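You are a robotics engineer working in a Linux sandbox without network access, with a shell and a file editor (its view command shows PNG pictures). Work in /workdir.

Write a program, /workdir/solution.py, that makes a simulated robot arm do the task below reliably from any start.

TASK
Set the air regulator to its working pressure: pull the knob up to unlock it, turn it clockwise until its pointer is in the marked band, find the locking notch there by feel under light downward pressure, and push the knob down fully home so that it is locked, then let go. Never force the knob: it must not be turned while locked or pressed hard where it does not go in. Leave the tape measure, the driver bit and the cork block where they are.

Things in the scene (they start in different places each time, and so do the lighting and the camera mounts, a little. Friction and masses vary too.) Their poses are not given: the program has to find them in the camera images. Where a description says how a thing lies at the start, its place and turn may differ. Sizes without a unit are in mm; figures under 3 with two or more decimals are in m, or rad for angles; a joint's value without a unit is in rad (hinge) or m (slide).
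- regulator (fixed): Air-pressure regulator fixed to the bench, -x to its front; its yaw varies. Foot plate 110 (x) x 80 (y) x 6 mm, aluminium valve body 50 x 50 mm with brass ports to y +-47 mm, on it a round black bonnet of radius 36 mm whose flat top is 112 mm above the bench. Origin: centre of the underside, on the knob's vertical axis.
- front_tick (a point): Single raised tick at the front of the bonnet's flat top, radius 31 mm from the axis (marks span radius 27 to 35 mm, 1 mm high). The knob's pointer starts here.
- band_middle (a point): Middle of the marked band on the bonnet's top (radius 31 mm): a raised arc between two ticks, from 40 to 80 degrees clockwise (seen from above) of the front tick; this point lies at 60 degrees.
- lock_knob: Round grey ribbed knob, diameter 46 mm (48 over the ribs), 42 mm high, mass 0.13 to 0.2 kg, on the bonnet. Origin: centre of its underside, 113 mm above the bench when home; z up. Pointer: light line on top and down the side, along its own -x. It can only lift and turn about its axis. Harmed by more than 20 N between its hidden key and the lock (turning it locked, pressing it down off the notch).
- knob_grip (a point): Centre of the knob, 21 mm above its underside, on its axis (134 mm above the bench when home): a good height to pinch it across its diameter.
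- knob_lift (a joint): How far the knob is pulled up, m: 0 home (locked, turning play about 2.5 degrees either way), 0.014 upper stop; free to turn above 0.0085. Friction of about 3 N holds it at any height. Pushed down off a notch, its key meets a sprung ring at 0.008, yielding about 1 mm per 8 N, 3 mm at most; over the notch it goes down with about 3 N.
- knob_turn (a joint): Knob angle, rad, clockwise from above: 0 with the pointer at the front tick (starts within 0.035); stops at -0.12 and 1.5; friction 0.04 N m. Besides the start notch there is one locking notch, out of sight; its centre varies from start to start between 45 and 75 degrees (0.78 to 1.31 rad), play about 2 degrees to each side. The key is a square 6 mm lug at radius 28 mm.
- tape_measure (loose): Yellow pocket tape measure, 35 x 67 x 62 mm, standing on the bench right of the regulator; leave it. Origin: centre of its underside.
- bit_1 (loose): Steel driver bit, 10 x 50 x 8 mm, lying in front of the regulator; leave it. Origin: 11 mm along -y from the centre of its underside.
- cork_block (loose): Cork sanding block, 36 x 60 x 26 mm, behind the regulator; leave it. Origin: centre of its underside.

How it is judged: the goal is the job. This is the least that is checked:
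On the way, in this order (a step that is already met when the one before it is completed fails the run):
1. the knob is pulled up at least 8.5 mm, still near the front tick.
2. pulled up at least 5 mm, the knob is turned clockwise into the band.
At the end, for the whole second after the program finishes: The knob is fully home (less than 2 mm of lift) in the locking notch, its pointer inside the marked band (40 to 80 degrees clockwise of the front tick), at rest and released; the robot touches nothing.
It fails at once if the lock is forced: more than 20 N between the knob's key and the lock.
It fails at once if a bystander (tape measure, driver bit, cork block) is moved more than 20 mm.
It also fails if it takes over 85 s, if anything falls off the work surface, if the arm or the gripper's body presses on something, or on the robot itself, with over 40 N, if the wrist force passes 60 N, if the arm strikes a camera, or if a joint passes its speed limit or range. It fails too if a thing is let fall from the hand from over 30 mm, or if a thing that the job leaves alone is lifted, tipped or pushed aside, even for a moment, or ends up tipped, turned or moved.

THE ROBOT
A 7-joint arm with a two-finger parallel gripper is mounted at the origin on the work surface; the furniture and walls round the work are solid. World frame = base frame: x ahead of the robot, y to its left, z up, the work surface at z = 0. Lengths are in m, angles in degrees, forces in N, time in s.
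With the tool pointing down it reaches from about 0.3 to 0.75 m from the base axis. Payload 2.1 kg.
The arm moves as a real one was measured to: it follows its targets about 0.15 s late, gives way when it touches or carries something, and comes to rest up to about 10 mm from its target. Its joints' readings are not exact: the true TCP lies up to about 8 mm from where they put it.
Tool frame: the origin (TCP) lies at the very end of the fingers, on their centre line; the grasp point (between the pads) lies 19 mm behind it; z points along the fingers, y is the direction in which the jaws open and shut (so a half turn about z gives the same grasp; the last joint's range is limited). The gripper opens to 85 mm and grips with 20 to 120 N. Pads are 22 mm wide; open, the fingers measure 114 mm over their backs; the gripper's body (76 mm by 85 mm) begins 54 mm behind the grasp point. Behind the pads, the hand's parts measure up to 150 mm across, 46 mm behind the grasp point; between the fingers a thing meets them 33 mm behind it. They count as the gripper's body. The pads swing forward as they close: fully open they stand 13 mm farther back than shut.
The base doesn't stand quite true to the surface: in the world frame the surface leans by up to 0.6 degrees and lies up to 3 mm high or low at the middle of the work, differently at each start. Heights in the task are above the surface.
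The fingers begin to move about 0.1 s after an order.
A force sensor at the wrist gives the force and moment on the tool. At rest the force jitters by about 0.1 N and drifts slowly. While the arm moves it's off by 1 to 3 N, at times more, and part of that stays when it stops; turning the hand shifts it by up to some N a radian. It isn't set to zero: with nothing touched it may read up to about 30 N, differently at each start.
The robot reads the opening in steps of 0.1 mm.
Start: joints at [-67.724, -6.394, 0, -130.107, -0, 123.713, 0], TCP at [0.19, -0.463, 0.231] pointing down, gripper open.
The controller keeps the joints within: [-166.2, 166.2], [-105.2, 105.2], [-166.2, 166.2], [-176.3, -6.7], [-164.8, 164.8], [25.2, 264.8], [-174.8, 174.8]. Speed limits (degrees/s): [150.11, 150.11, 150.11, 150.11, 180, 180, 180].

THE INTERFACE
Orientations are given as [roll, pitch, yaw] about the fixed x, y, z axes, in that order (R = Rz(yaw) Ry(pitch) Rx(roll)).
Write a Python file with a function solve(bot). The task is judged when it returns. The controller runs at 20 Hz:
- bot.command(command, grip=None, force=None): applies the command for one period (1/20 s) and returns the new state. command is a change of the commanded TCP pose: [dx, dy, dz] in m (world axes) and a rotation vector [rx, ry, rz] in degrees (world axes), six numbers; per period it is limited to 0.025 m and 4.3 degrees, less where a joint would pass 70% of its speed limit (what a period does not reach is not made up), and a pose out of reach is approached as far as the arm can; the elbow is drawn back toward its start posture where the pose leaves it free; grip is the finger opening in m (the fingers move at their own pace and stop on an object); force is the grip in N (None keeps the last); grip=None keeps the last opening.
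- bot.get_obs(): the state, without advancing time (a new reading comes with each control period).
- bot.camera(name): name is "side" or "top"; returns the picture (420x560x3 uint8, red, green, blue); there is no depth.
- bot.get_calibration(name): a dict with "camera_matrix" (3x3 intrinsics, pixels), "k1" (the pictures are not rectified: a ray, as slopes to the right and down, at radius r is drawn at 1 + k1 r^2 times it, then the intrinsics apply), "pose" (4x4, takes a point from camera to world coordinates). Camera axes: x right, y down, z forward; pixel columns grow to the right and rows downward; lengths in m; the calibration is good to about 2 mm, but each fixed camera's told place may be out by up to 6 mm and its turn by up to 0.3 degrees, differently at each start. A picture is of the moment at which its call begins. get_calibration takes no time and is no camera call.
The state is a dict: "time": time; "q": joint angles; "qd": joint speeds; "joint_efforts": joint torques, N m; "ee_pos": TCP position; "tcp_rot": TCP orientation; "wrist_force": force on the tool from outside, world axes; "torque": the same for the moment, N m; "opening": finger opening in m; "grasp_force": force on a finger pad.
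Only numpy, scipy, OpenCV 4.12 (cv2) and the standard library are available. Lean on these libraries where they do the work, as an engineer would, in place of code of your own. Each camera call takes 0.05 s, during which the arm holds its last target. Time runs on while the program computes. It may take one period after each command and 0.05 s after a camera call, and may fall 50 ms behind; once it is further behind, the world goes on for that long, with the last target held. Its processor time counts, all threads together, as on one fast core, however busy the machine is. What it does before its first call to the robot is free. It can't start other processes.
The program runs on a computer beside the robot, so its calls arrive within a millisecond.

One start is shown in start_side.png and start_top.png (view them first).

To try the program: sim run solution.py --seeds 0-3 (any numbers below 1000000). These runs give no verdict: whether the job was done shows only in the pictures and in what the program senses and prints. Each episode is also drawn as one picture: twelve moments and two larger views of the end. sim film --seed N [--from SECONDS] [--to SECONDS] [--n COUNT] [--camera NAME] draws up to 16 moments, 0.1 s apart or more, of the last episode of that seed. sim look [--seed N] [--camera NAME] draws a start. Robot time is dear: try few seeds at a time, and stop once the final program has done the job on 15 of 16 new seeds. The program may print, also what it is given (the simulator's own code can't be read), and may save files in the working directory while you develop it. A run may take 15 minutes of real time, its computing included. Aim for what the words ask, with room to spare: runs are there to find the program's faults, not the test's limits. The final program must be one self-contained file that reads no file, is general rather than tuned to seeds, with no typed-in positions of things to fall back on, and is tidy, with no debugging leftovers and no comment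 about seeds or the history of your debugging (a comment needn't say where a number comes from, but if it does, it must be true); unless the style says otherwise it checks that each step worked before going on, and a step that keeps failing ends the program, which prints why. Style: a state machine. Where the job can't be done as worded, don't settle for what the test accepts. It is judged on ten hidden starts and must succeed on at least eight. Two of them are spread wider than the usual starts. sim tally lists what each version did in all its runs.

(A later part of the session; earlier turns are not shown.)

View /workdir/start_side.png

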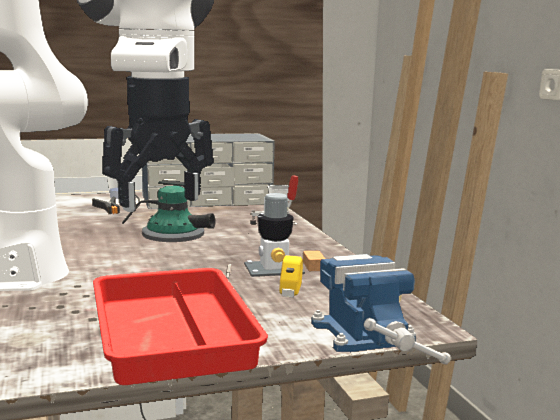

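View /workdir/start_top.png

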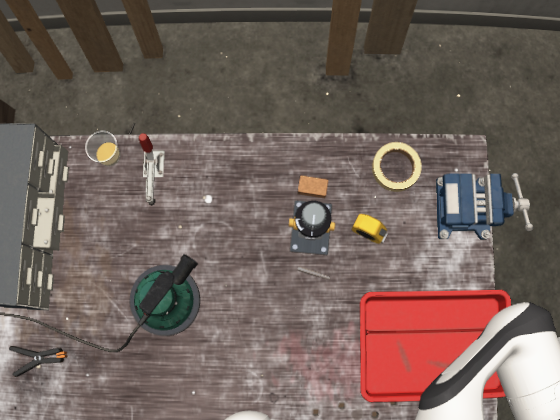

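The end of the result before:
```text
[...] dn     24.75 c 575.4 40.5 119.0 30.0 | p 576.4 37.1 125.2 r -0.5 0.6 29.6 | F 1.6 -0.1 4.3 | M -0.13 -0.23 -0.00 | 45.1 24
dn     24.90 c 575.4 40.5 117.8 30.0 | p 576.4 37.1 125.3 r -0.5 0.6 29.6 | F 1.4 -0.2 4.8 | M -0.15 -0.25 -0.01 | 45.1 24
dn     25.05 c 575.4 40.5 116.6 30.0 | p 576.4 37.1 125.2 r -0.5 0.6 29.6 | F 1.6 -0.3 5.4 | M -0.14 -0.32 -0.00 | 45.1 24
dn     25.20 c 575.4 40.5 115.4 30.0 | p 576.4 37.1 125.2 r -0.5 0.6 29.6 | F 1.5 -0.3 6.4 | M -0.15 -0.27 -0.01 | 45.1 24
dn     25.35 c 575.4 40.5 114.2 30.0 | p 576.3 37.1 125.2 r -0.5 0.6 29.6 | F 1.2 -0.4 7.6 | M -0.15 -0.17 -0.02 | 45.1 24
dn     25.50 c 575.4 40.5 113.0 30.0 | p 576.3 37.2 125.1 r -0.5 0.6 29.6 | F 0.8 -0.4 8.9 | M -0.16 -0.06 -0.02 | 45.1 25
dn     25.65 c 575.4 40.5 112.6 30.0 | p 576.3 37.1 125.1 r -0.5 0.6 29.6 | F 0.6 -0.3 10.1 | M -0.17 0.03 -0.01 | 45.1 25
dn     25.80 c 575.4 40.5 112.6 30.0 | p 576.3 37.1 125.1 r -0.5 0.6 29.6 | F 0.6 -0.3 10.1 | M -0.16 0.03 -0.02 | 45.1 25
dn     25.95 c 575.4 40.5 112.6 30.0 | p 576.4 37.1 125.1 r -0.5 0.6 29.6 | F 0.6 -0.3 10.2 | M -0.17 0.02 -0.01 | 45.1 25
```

```bash
cd /workdir; cat > solution.py <<'E'
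"""Set the air regulator: pull the knob up, turn it into the band, feel for the notch, push it home.

The cameras give the knob's place roughly; two pinches at right angles centre the hand on it.
From then on the knob's lift and turn are the hand's, measured from where it took hold.
Units: m, degrees, N, s. Upward forces on the hand (pressing down on the knob) are positive.
"""
from enum import Enum, auto

import cv2
import numpy as np
from scipy.ndimage import map_coordinates, uniform_filter1d
from scipy.spatial.transform import Rotation

PERIOD = 0.05
DEADLINE = 78.0            # leaves time to let go and back off
MAX_TRIES = 3
UP = np.array([0.0, 0.0, 1.0])

# The regulator.
BONNET_RADIUS, BONNET_TOP = 0.036, 0.112
KNOB_DIAMETER, KNOB_TOP = 0.046, 0.155
TOP_LIFT, RING_LIFT = 0.014, 0.008
BAND = (40.0, 80.0)

# The hand.
HOVER_HEIGHT, GRIP_HEIGHT, TRAVEL_HEIGHT = 0.175, 0.125, 0.23
CENTRING_YAW, GRIP_YAW = -45.0, 45.0
OPEN = 0.085
PINCH_FORCE, GRIP_FORCE = 20.0, 35.0

# Working the knob.
SEARCH_FROM, SEARCH_TO = 42.0, 79.0
SEARCH_SPEED = 3.0         # degrees/s
SLIDE_SPEED = 0.010        # m/s
SEARCH_PRESS = 5.5         # N, on top of the force that slides the knob down
SEAT_PRESS = 7.0           # N, likewise
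BUMP_FORCE = 6.0
AXIAL_LIMIT = 16.0
TWIST_LIMIT = 0.35         # N m; 20 N on the key is 0.56 N m

# How far the target gives way each period, per unit of load.
SIDE_GAIN = 1.0e-4         # m/N
AXIAL_GAIN = 1.2e-4        # m/N
TWIST_GAIN = 0.3           # degrees/(N m)
TWIST_DEADBAND = 0.08      # N m


class StepFailed(Exception):
    """A step did not work and is not to be tried again."""


# ---------------------------------------------------------------- seeing

class View:
    """One camera picture, sampled at world points as log brightness."""

    def __init__(self, picture, calibration):
        self.matrix = np.asarray(calibration["camera_matrix"], float)
        self.k1 = calibration["k1"]
        self.pose = np.asarray(calibration["pose"], float)
        value = picture.max(axis=2).astype(np.float32)
        self.image = cv2.GaussianBlur(np.log(value + 20.0), (0, 0), 0.6)

    def project(self, points):
        local = (points - self.pose[:3, 3]) @ self.pose[:3, :3]
        ray = local[..., :2] / local[..., 2:]
        ray = ray * (1 + self.k1 * (ray ** 2).sum(axis=-1, keepdims=True))
        return ray @ self.matrix[:2, :2].T + self.matrix[:2, 2]

    def sample(self, places, offsets):
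        """Brightness at every offset (columns) from every place (rows)."""
        pixel = self.project(places[:, None, :] + offsets[None, :, :])
        return map_coordinates(self.image, [pixel[..., 1], pixel[..., 0]], order=1, mode="nearest")


def circle(radius, height, count):
    angle = np.linspace(0, 2 * np.pi, count, endpoint=False)
    return np.column_stack([radius * np.cos(angle), radius * np.sin(angle), np.full(count, height)])


def grid(xs, ys):
    x, y = np.meshgrid(xs, ys, indexing="ij")
    return np.column_stack([x.ravel(), y.ravel(), np.zeros(x.size)])


def disc_score(top, places):
    """How much each place looks like a light disc inside a dark ring."""
    disc = np.sort(top.sample(places, circle(0.014, KNOB_TOP, 8)), axis=1)
    ring = np.sort(top.sample(places, circle(0.032, BONNET_TOP, 16)), axis=1)
    return disc[:, :4].mean(axis=1) - ring[:, 4:12].mean(axis=1)


def fit_rims(top, guess):
    """The axis near a guess that best fits the rims of the knob's top and the bonnet: (score, place)."""
    near = np.linspace(-0.008, 0.008, 17)
    places = guess + grid(near, near)

    def contrast(light_radius, dark_radius, height):
        return (top.sample(places, circle(light_radius, height, 36))
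                - top.sample(places, circle(dark_radius, height, 36)))

    score = (np.tanh(contrast(0.019, 0.0235, KNOB_TOP))
             + np.tanh(2 * contrast(BONNET_RADIUS + 0.002, BONNET_RADIUS - 0.002, BONNET_TOP)) / 2).mean(axis=1)
    return score.max(), places[score.argmax()]


def find_axis_from_top(top):
    """Where the knob's axis meets the bench, searched over the arm's reach; None if it is not seen."""
    places = grid(np.arange(0.2, 0.8, 0.004), np.arange(-0.45, 0.45, 0.004))
    score = disc_score(top, places)
    fits = []
    for _ in range(6):
        peak = places[score.argmax()]
        score[np.linalg.norm(places - peak, axis=1) < 0.04] = -np.inf
        fits.append(fit_rims(top, peak))
    quality, axis = max(fits, key=lambda fit: fit[0])
    return axis if quality > 0.42 else None


def refine_axis_from_side(side, axis):
    """Average in the side camera's bearing of the black bonnet, if both its flanks show."""
    right = np.cross(axis - side.pose[:3, 3], UP)
    right /= np.linalg.norm(right)
    places = axis + np.outer(np.linspace(-0.025, 0.025, 101), right)
    heights = np.outer(np.linspace(0.096, 0.108, 5), UP)
    flanks = [np.tanh(side.sample(places, heights + (BONNET_RADIUS + 0.002) * outward)
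                      - side.sample(places, heights + (BONNET_RADIUS - 0.004) * outward)).mean(axis=1)
              for outward in (-right, right)]
    score = np.minimum(*flanks)
    return (axis + places[score.argmax()]) / 2 if score.max() > 0.25 else axis


def read_pointer(top, axis):
    """The pointer's angle clockwise of the front tick; None if the light washes the pointer out."""
    axis = fit_rims(top, axis)[1]

    def profile(radii, height, width):
        rings = [top.sample(axis[None], circle(radius, height, 360))[0] for radius in radii]
        return uniform_filter1d(np.mean(rings, axis=0), width, mode="wrap")

    band = profile((0.031, 0.033), BONNET_TOP, 46)
    radii = np.linspace(0.008, 0.016, 5)
    pointer = profile(radii, KNOB_TOP, 9) - profile(radii, KNOB_TOP, 61)
    if pointer.max() < 0.025:
        return None
    return np.mean(BAND) + (band.argmax() - pointer.argmax() + 180) % 360 - 180


# ---------------------------------------------------------------- moving

def pointing_down(yaw):
    return Rotation.from_euler("xyz", [180, 0, yaw], degrees=True)


def eased_shares(duration):
    """Shares of a move, one for each period, that start and stop it smoothly."""
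    return -np.diff(np.cos(np.linspace(0, np.pi, round(duration / PERIOD) + 1))) / 2


class Arm:
    """The robot, with its commanded pose and the zero of its wrist sensor."""

    def __init__(self, bot):
        self.bot = bot
        self.obs = bot.get_obs()
        self.target, self.target_rotation = self.position, self.rotation
        self.zero = self.raw_wrench()
        self.deadline = DEADLINE

    @property
    def position(self):
        return np.array(self.obs["ee_pos"])

    @property
    def rotation(self):
        return Rotation.from_euler("xyz", self.obs["tcp_rot"], degrees=True)

    @property
    def yaw(self):
        return self.obs["tcp_rot"][2]

    @property
    def jaw_direction(self):
        return pointing_down(self.yaw).apply([0, 1, 0])

    @property
    def force(self):
        return (self.raw_wrench() - self.zero)[:3]

    @property
    def moment(self):
        return (self.raw_wrench() - self.zero)[3:]

    def raw_wrench(self):
        return np.concatenate([self.obs["wrist_force"], self.obs["torque"]])

    def view(self, camera):
        return View(self.bot.camera(camera), self.bot.get_calibration(camera))

    def step(self, shift=(0, 0, 0), turn=(0, 0, 0), grip=None, force=None):
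        if self.obs["time"] > self.deadline:
            raise StepFailed("out of time")
        self.target = self.target + shift
        self.target_rotation = Rotation.from_rotvec(turn, degrees=True) * self.target_rotation
        self.obs = self.bot.command([*shift, *turn], grip=grip, force=force)

    def tare(self):
        readings = []
        for _ in range(5):
            self.step()
            readings.append(self.raw_wrench())
        self.zero = np.mean(readings, axis=0)

    def move(self, position, yaw):
        """Move the target through free space along a straight line."""
        shift = position - self.target
        turn = (pointing_down(yaw) * self.target_rotation.inv()).as_rotvec(degrees=True)
        for share in eased_shares(max(0.8, np.linalg.norm(shift) / 0.25, np.linalg.norm(turn) / 60)):
            self.step(share * shift, share * turn)

    def rise(self, height):
        shift = max(0.0, height - self.position[2]) * UP
        for share in eased_shares(1.0):
            self.step(share * shift)

    def settle(self, position, yaw):
        """Offset the target until the measured pose is the wanted one; False if it stays far off."""
        for count in range(50):
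            error = position - self.position
            tilt = (pointing_down(yaw) * self.rotation.inv()).as_rotvec(degrees=True)
            if count < 5:
                self.step()
            elif np.linalg.norm(error) < 0.001 and np.linalg.norm(tilt) < 0.4:
                break
            else:
                self.step(0.15 * error, 0.1 * tilt)
        return np.linalg.norm(position - self.position) < 0.004

    def comply(self, rise=0.0, turn=None, **gripper):
        """One period on the knob, giving way sideways, and about the vertical unless a turn is ordered."""
        sideways = np.clip(SIDE_GAIN * self.force[:2], -0.001, 0.001)
        if turn is None:
            twist = self.moment[2]
            turn = TWIST_GAIN * (twist - np.clip(twist, -TWIST_DEADBAND, TWIST_DEADBAND))
        self.step((*sideways, rise), (0, 0, turn), **gripper)

    def press(self, force, turn=None):
        """One period on the knob, moving up or down toward the given vertical force."""
        limit = SLIDE_SPEED * PERIOD
        self.comply(np.clip(AXIAL_GAIN * (self.force[2] - force), -limit, limit), turn)

    def open(self):
        for _ in range(40):
            self.step(grip=OPEN)
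            if self.obs["opening"] > OPEN - 0.002:
                return
        raise StepFailed("the fingers did not open")


# ---------------------------------------------------------------- the job

class State(Enum):
    """Each state but DONE is run by the Job method of the same name, which returns the next state."""
    LOCATE = auto()
    HOVER = auto()
    DESCEND = auto()
    PINCH = auto()
    GRIP = auto()
    PULL = auto()
    TURN = auto()
    LOWER = auto()
    SEARCH = auto()
    SEAT = auto()
    RELEASE = auto()
    INSPECT = auto()
    DONE = auto()


class Job:
    def __init__(self, bot):
        self.arm = Arm(bot)
        self.parking = self.arm.position, self.arm.yaw
        self.state = State.LOCATE
        self.failures = dict.fromkeys(State, 0)
        self.seen_axis = None           # the knob's axis as the top camera has it
        self.axis = None                # best estimate of it in the arm's own readings
        self.hand_yaw = CENTRING_YAW
        self.holding = False
        self.home_height = None         # hand pose on taking hold of the locked knob
        self.home_yaw = None
        self.slide_force = 0.0          # reading while the knob slides down freely
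        self.search_sense = 1           # 1 clockwise, -1 back

    def run(self):
        try:
            while self.state is not State.DONE:
                self.state = getattr(self, self.state.name.lower())()
        except StepFailed as reason:
            print(f"Gave up in {self.state.name}: {reason}.")
            self.back_off()

    @property
    def lift(self):
        return self.arm.position[2] - self.home_height

    @property
    def angle(self):
        return self.home_yaw - self.arm.yaw

    def retry(self, state, reason):
        """Count a failure of the current state and go back to the given one, or give up."""
        self.failures[self.state] += 1
        if self.failures[self.state] >= MAX_TRIES:
            raise StepFailed(f"{reason} ({MAX_TRIES} tries)")
        print(f"{self.state.name}: {reason}; trying again.")
        return state

    def check_load(self):
        if abs(self.arm.force[2]) > AXIAL_LIMIT:
            raise StepFailed(f"{self.arm.force[2]:.0f} N along the knob's axis")
        if abs(self.arm.moment[2]) > TWIST_LIMIT:
            raise StepFailed(f"the knob resists turning with {abs(self.arm.moment[2]):.2f} N m")

    def let_go(self, height):
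        """Take the load off, so that the arm does not spring, then open the fingers and rise."""
        arm = self.arm
        for _ in range(60 if self.holding else 0):
            if abs(arm.force[2] - self.slide_force) < 1.0:
                break
            arm.press(self.slide_force)
        arm.open()
        self.holding = False
        arm.rise(height)

    def back_off(self):
        self.arm.deadline = np.inf
        try:
            self.let_go(TRAVEL_HEIGHT)
        except StepFailed as reason:
            print(f"Could not back off: {reason}.")

    def locate(self):
        self.seen_axis = find_axis_from_top(self.arm.view("top"))
        if self.seen_axis is None:
            return self.retry(State.LOCATE, "no regulator in the top picture")
        self.axis = refine_axis_from_side(self.arm.view("side"), self.seen_axis)
        self.arm.move(self.axis + TRAVEL_HEIGHT * UP, self.hand_yaw)
        return State.HOVER

    def hover(self):
        above = self.axis + HOVER_HEIGHT * UP
        self.arm.move(above, self.hand_yaw)
        if not self.arm.settle(above, self.hand_yaw):
            return self.retry(State.HOVER, "the hand did not come to rest over the knob")
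        return State.DESCEND

    def descend(self):
        """Lower the open fingers round the knob; if one lands on it, move toward that finger."""
        arm = self.arm
        arm.tare()
        drop = (GRIP_HEIGHT - arm.position[2]) * UP
        for share in [*eased_shares(1.6), *np.zeros(6)]:
            arm.step(share * drop)
            if np.linalg.norm(arm.force) > BUMP_FORCE:
                side = np.sign(arm.moment @ np.cross(arm.jaw_direction, UP))
                self.axis = self.axis + 0.015 * side * arm.jaw_direction
                arm.rise(HOVER_HEIGHT + 0.015)
                return self.retry(State.HOVER, "a finger met something on the way down")
        arm.tare()
        return State.PINCH

    def pinch(self):
        """Close lightly and let the knob centre the hand along the jaws."""
        arm = self.arm
        for opening in np.arange(OPEN, 0.0, -0.0015):
            arm.comply(grip=opening, force=PINCH_FORCE)
            if arm.obs["grasp_force"] > PINCH_FORCE / 2 and arm.obs["opening"] < KNOB_DIAMETER + 0.003:
                break
        for count in range(40):
            arm.comply(grip=0.0)
            if count >= 5 and abs(arm.force @ arm.jaw_direction) < 1.5:
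                break
        if arm.obs["opening"] < KNOB_DIAMETER / 4:
            raise StepFailed("no knob between the fingers")
        self.axis = self.axis + ((arm.position - self.axis) @ arm.jaw_direction) * arm.jaw_direction
        if self.hand_yaw == CENTRING_YAW:
            self.let_go(HOVER_HEIGHT)
            self.hand_yaw = GRIP_YAW
            return State.HOVER
        width = arm.obs["opening"]
        if abs(width - KNOB_DIAMETER) > 0.003:
            self.let_go(HOVER_HEIGHT)
            self.hand_yaw = CENTRING_YAW
            return self.retry(State.HOVER, f"the pinch is {width * 1000:.0f} mm wide, not across the diameter")
        return State.GRIP

    def grip(self):
        arm = self.arm
        self.holding = True
        for _ in range(10):
            arm.comply(grip=0.0, force=GRIP_FORCE)
        if arm.obs["grasp_force"] < 0.6 * GRIP_FORCE:
            self.let_go(HOVER_HEIGHT)
            return self.retry(State.HOVER, "the grip is not firm")
        self.home_height, self.home_yaw = arm.position[2], arm.yaw
        return State.PULL

    def pull(self):
        """Pull until the upper stop is felt a full stroke up, which shows that the knob came along."""
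        arm = self.arm
        sliding = []
        while self.lift < TOP_LIFT + 0.004:
            arm.comply(rise=SLIDE_SPEED * PERIOD)
            self.check_load()
            if 0.002 < self.lift < TOP_LIFT - 0.002:
                sliding.append(arm.force[2])
            elif self.lift >= TOP_LIFT - 0.002 and arm.force[2] < np.median(sliding) - 2.5:
                return State.TURN
        raise StepFailed("no upper stop was felt, so the fingers slipped")

    def turn(self):
        """Turn the raised knob clockwise to just inside the band."""
        for share in eased_shares(2.5):
            self.arm.comply(turn=-share * SEARCH_FROM)
            self.check_load()
        for _ in range(40):
            if self.lift < RING_LIFT + 0.003:
                raise StepFailed("the knob sank while it was turned")
            if abs(self.angle - SEARCH_FROM) < 0.3:
                return State.LOWER
            self.arm.comply(turn=0.1 * (self.angle - SEARCH_FROM))
            self.check_load()
        raise StepFailed(f"the knob stopped at {self.angle:.0f} degrees")

    def lower(self):
        """Lower the key onto the sprung ring, measuring on the way what free sliding takes."""
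        arm = self.arm
        sliding = []
        for _ in range(200):
            arm.press(self.slide_force + SEARCH_PRESS + (0.0 if sliding else 4.0), turn=0.0)
            self.check_load()
            if RING_LIFT + 0.0015 < self.lift < TOP_LIFT - 0.0015:
                sliding.append(arm.force[2])
                self.slide_force = np.median(sliding[:10])
            elif self.lift < RING_LIFT - 0.003:
                return State.SEAT
            elif sliding and arm.force[2] > self.slide_force + SEARCH_PRESS - 1.0:
                return State.SEARCH
        raise StepFailed("the knob did not come down to the ring")

    def search(self):
        """Turn slowly through the band under light pressure until the knob sinks."""
        end = SEARCH_TO if self.search_sense > 0 else SEARCH_FROM - 1.0
        riding = [self.lift]
        while self.search_sense * (end - self.angle) > 0:
            self.arm.press(self.slide_force + SEARCH_PRESS, turn=-self.search_sense * SEARCH_SPEED * PERIOD)
            self.check_load()
            if self.lift < np.median(riding[-40:]) - 0.0008:
                return State.SEAT
            riding.append(self.lift)
        self.search_sense *= -1
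        return self.retry(State.SEARCH, "no notch was felt in the band")

    def seat(self):
        """Push the knob down the notch until it stands firm at the height at which it was locked."""
        arm = self.arm
        firm = 0
        for _ in range(120):
            arm.press(self.slide_force + SEAT_PRESS)
            self.check_load()
            firm = firm + 1 if arm.force[2] > self.slide_force + SEAT_PRESS - 1.5 else 0
            if firm >= 8:
                break
        if self.lift > 0.0015:
            return self.retry(State.SEARCH, f"the knob stopped {self.lift * 1000:.1f} mm short of home")
        if not BAND[0] < self.angle < BAND[1]:
            raise StepFailed(f"the knob went home outside the band, at {self.angle:.0f} degrees")
        print(f"Knob locked: turned {self.angle:.1f} degrees, lift {self.lift * 1000:.1f} mm.")
        return State.RELEASE

    def release(self):
        self.arm.deadline = np.inf
        self.let_go(TRAVEL_HEIGHT)
        if self.arm.position[2] < HOVER_HEIGHT:
            raise StepFailed("the hand did not come clear of the knob")
        return State.INSPECT if self.arm.obs["time"] < DEADLINE else State.DONE

    def inspect(self):
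        """Clear the top camera's view and read the pointer against the band."""
        self.arm.move(*self.parking)
        pointer = read_pointer(self.arm.view("top"), self.seen_axis)
        if pointer is None:
            print("Done; the pointer cannot be read in this light, so the setting is known by feel only.")
        elif BAND[0] <= pointer <= BAND[1]:
            print(f"Done; the camera reads the pointer at {pointer:.0f} degrees.")
        else:
            return self.retry(State.INSPECT, f"the camera reads the pointer at {pointer:.0f} degrees")
        return State.DONE


def solve(bot):
    Job(bot).run()
E
cat > wrap.py <<'E'

import pickle
def solve(bot):
    L=[]; j=Job(bot); a=j.arm; st=a.step
    def step(*x,**k):
        st(*x,**k); o=a.obs
        L.append((j.state.name,np.r_[o['time'],a.target*1e3,a.target_rotation.as_euler('xyz',degrees=True)[2],o['ee_pos']*1e3,o['tcp_rot'][0]%360-180,o['tcp_rot'][1:],a.force,a.moment,o['opening']*1e3,o['grasp_force']]))
    a.step=step
    try: j.run()
    finally:
        n='d/log%d'%(bot.get_calibration('top')['pose'][0,3]*1e6)
        pickle.dump(L,open(n+'.pkl','wb')); cv2.imwrite(n+'.png',bot.camera('top')[...,::-1]); print(n,'top',j.seen_axis,'felt',j.axis.round(4))
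        import itertools
        for t,g in itertools.groupby(L,lambda l:l[0]):
            A=np.array([r for _,r in g]); print('%-8s t %.1f xy %.1f %.1f z %.1f..%.1f end %.1f Fxy %.1f Fz %.1f..%.1f Mz %.2f..%.2f open %.1f'%(t,A[-1,0],A[-1,5],A[-1,6],A[:,7].min(),A[:,7].max(),A[-1,7],np.hypot(A[:,11],A[:,12]).max(),A[:,13].min(),A[:,13].max(),A[:,16].min(),A[:,16].max(),A[:,17].min()))
        print('slide',j.slide_force)
E
cat solution.py wrap.py > dev.py; sim run dev.py --seeds 0-1
```

```text
seed 0: ran (44.3 s, 0.15 s of it while the program computed)
  peaks (forces smoothed over 0.04 s; joint_speed as a share of its limit): {'wrist_N': 8.86, 'joint_speed': 0.48}
  printed:
    Knob locked: turned 68.8 degrees, lift -0.0 mm.
    Done; the camera reads the pointer at 76 degrees.
    d/log248851 top [ 0.56  -0.019  0.   ] felt [ 0.5609 -0.0203  0.    ]
    LOCATE   t 2.5 xy 551.4 -18.5 z 225.8..234.8 end 229.7 Fxy 2.4 Fz -1.6..0.8 Mz -0.02..0.01 open 85.4
    HOVER    t 4.3 xy 558.8 -18.0 z 174.1..229.3 end 174.4 Fxy 1.6 Fz -0.6..1.1 Mz -0.04..-0.01 open 85.4
    DESCEND  t 6.7 xy 558.1 -19.7 z 128.7..174.4 end 128.8 Fxy 1.2 Fz -0.3..0.7 Mz -0.02..0.01 open 85.4
    PINCH    t 9.9 xy 566.4 -21.6 z 127.9..168.3 end 168.3 Fxy 3.1 Fz -0.9..5.2 Mz -0.02..0.03 open 45.2
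    HOVER    t 12.4 xy 558.5 -17.9 z 169.6..175.5 end 175.5 Fxy 3.4 Fz -0.9..0.7 Mz -0.10..0.01 open 85.0
    DESCEND  t 14.8 xy 549.1 -16.5 z 131.8..175.6 end 131.8 Fxy 3.3 Fz -0.2..0.8 Mz -0.09..0.00 open 85.0
    PINCH    t 16.9 xy 557.2 -24.1 z 131.8..134.8 end 134.7 Fxy 4.2 Fz -0.1..6.0 Mz -0.04..0.01 open 45.2
    GRIP     t 17.4 xy 557.3 -24.1 z 134.8..134.8 end 134.8 Fxy 1.7 Fz 6.1..8.0 Mz -0.04..-0.01 open 44.7
    PULL     t 20.5 xy 557.3 -24.3 z 134.8..149.3 end 149.3 Fxy 1.4 Fz -7.6..6.7 Mz -0.05..-0.02 open 44.7
    TURN     t 23.6 xy 555.9 -20.8 z 149.3..149.5 end 149.4 Fxy 2.6 Fz -9.7..-5.1 Mz -0.05..0.09 open 44.7
    LOWER    t 26.8 xy 555.7 -20.6 z 141.9..149.5 end 141.9 Fxy 2.2 Fz -6.8..6.2 Mz 0.05..0.08 open 44.7
    SEARCH   t 35.6 xy 556.1 -18.0 z 140.3..141.8 end 140.3 Fxy 2.8 Fz 2.4..8.1 Mz 0.01..0.21 open 44.7
    SEAT     t 37.5 xy 556.3 -17.9 z 134.8..139.9 end 134.8 Fxy 2.9 Fz 2.0..8.1 Mz 0.03..0.09 open 44.7
    RELEASE  t 40.5 xy 562.2 -13.9 z 134.8..225.8 end 225.8 Fxy 3.4 Fz -1.3..8.0 Mz 0.05..0.09 open 44.7
    INSPECT  t 42.9 xy 188.0 -453.0 z 226.5..234.8 end 231.9 Fxy 4.9 Fz -1.8..0.8 Mz 0.05..0.12 open 85.0
    slide 1.6701786621579586
seed 1: ran (37.89 s, 0.14 s of it while the program computed)
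  peaks (forces smoothed over 0.04 s; joint_speed as a share of its limit): {'wrist_N': 9.32, 'joint_speed': 0.48}
  printed:
    Knob locked: turned 47.7 degrees, lift -0.1 mm.
    Done; the camera reads the pointer at 51 degrees.
    d/log259897 top [0.565 0.044 0.   ] felt [0.5754 0.0367 0.    ]
    LOCATE   t 2.8 xy 566.2 41.4 z 225.8..235.0 end 229.5 Fxy 2.7 Fz -1.3..2.2 Mz -0.04..0.00 open 85.4
    HOVER    t 6.1 xy 571.1 41.0 z 173.5..229.2 end 175.2 Fxy 1.3 Fz -1.4..0.9 Mz -0.05..-0.03 open 85.4
    DESCEND  t 8.5 xy 565.8 41.0 z 129.9..175.3 end 130.0 Fxy 0.7 Fz -0.3..0.6 Mz -0.04..0.02 open 85.4
    PINCH    t 11.7 xy 573.9 42.3 z 128.9..168.5 end 168.5 Fxy 3.1 Fz -1.1..4.9 Mz -0.02..0.04 open 45.2
    HOVER    t 14.2 xy 571.1 40.3 z 169.8..175.9 end 174.8 Fxy 2.8 Fz -0.9..0.5 Mz -0.07..0.00 open 85.0
    DESCEND  t 16.6 xy 567.4 40.2 z 127.0..174.7 end 127.0 Fxy 2.3 Fz -0.4..0.5 Mz -0.06..0.02 open 85.0
    PINCH    t 18.4 xy 573.5 34.7 z 127.0..128.8 end 128.8 Fxy 4.7 Fz -0.2..5.8 Mz -0.02..0.01 open 45.5
    GRIP     t 18.9 xy 573.6 34.6 z 128.9..129.0 end 129.0 Fxy 2.4 Fz 5.0..6.9 Mz -0.04..-0.01 open 45.0
    PULL     t 22.0 xy 573.6 34.5 z 128.9..143.4 end 143.4 Fxy 2.2 Fz -8.5..5.8 Mz -0.05..-0.02 open 45.0
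    TURN     t 25.1 xy 573.1 36.2 z 143.4..143.5 end 143.5 Fxy 2.6 Fz -9.3..-6.2 Mz -0.05..0.05 open 45.0
    LOWER    t 28.3 xy 572.8 36.3 z 135.7..143.5 end 135.7 Fxy 3.0 Fz -6.6..6.1 Mz 0.01..0.04 open 45.0
    SEARCH   t 30.1 xy 572.8 36.5 z 133.9..135.7 end 133.9 Fxy 0.8 Fz 1.6..6.9 Mz -0.08..0.13 open 45.0
    SEAT     t 31.2 xy 572.8 36.6 z 128.8..132.7 end 128.8 Fxy 2.3 Fz 2.9..8.4 Mz -0.09..-0.01 open 45.0
    RELEASE  t 34.0 xy 577.4 36.8 z 128.6..225.5 end 225.5 Fxy 1.9 Fz -2.1..8.6 Mz -0.04..0.01 open 45.0
    INSPECT  t 36.5 xy 187.5 -452.9 z 226.2..234.9 end 231.9 Fxy 4.2 Fz -1.3..1.3 Mz -0.01..0.09 open 85.0
    slide 1.4949625557604072
seed 0 drawn, picture: /workdir/pics/film_5_0.png
seed 1 drawn, picture: /workdir/pics/film_5_1.png
2 run
```

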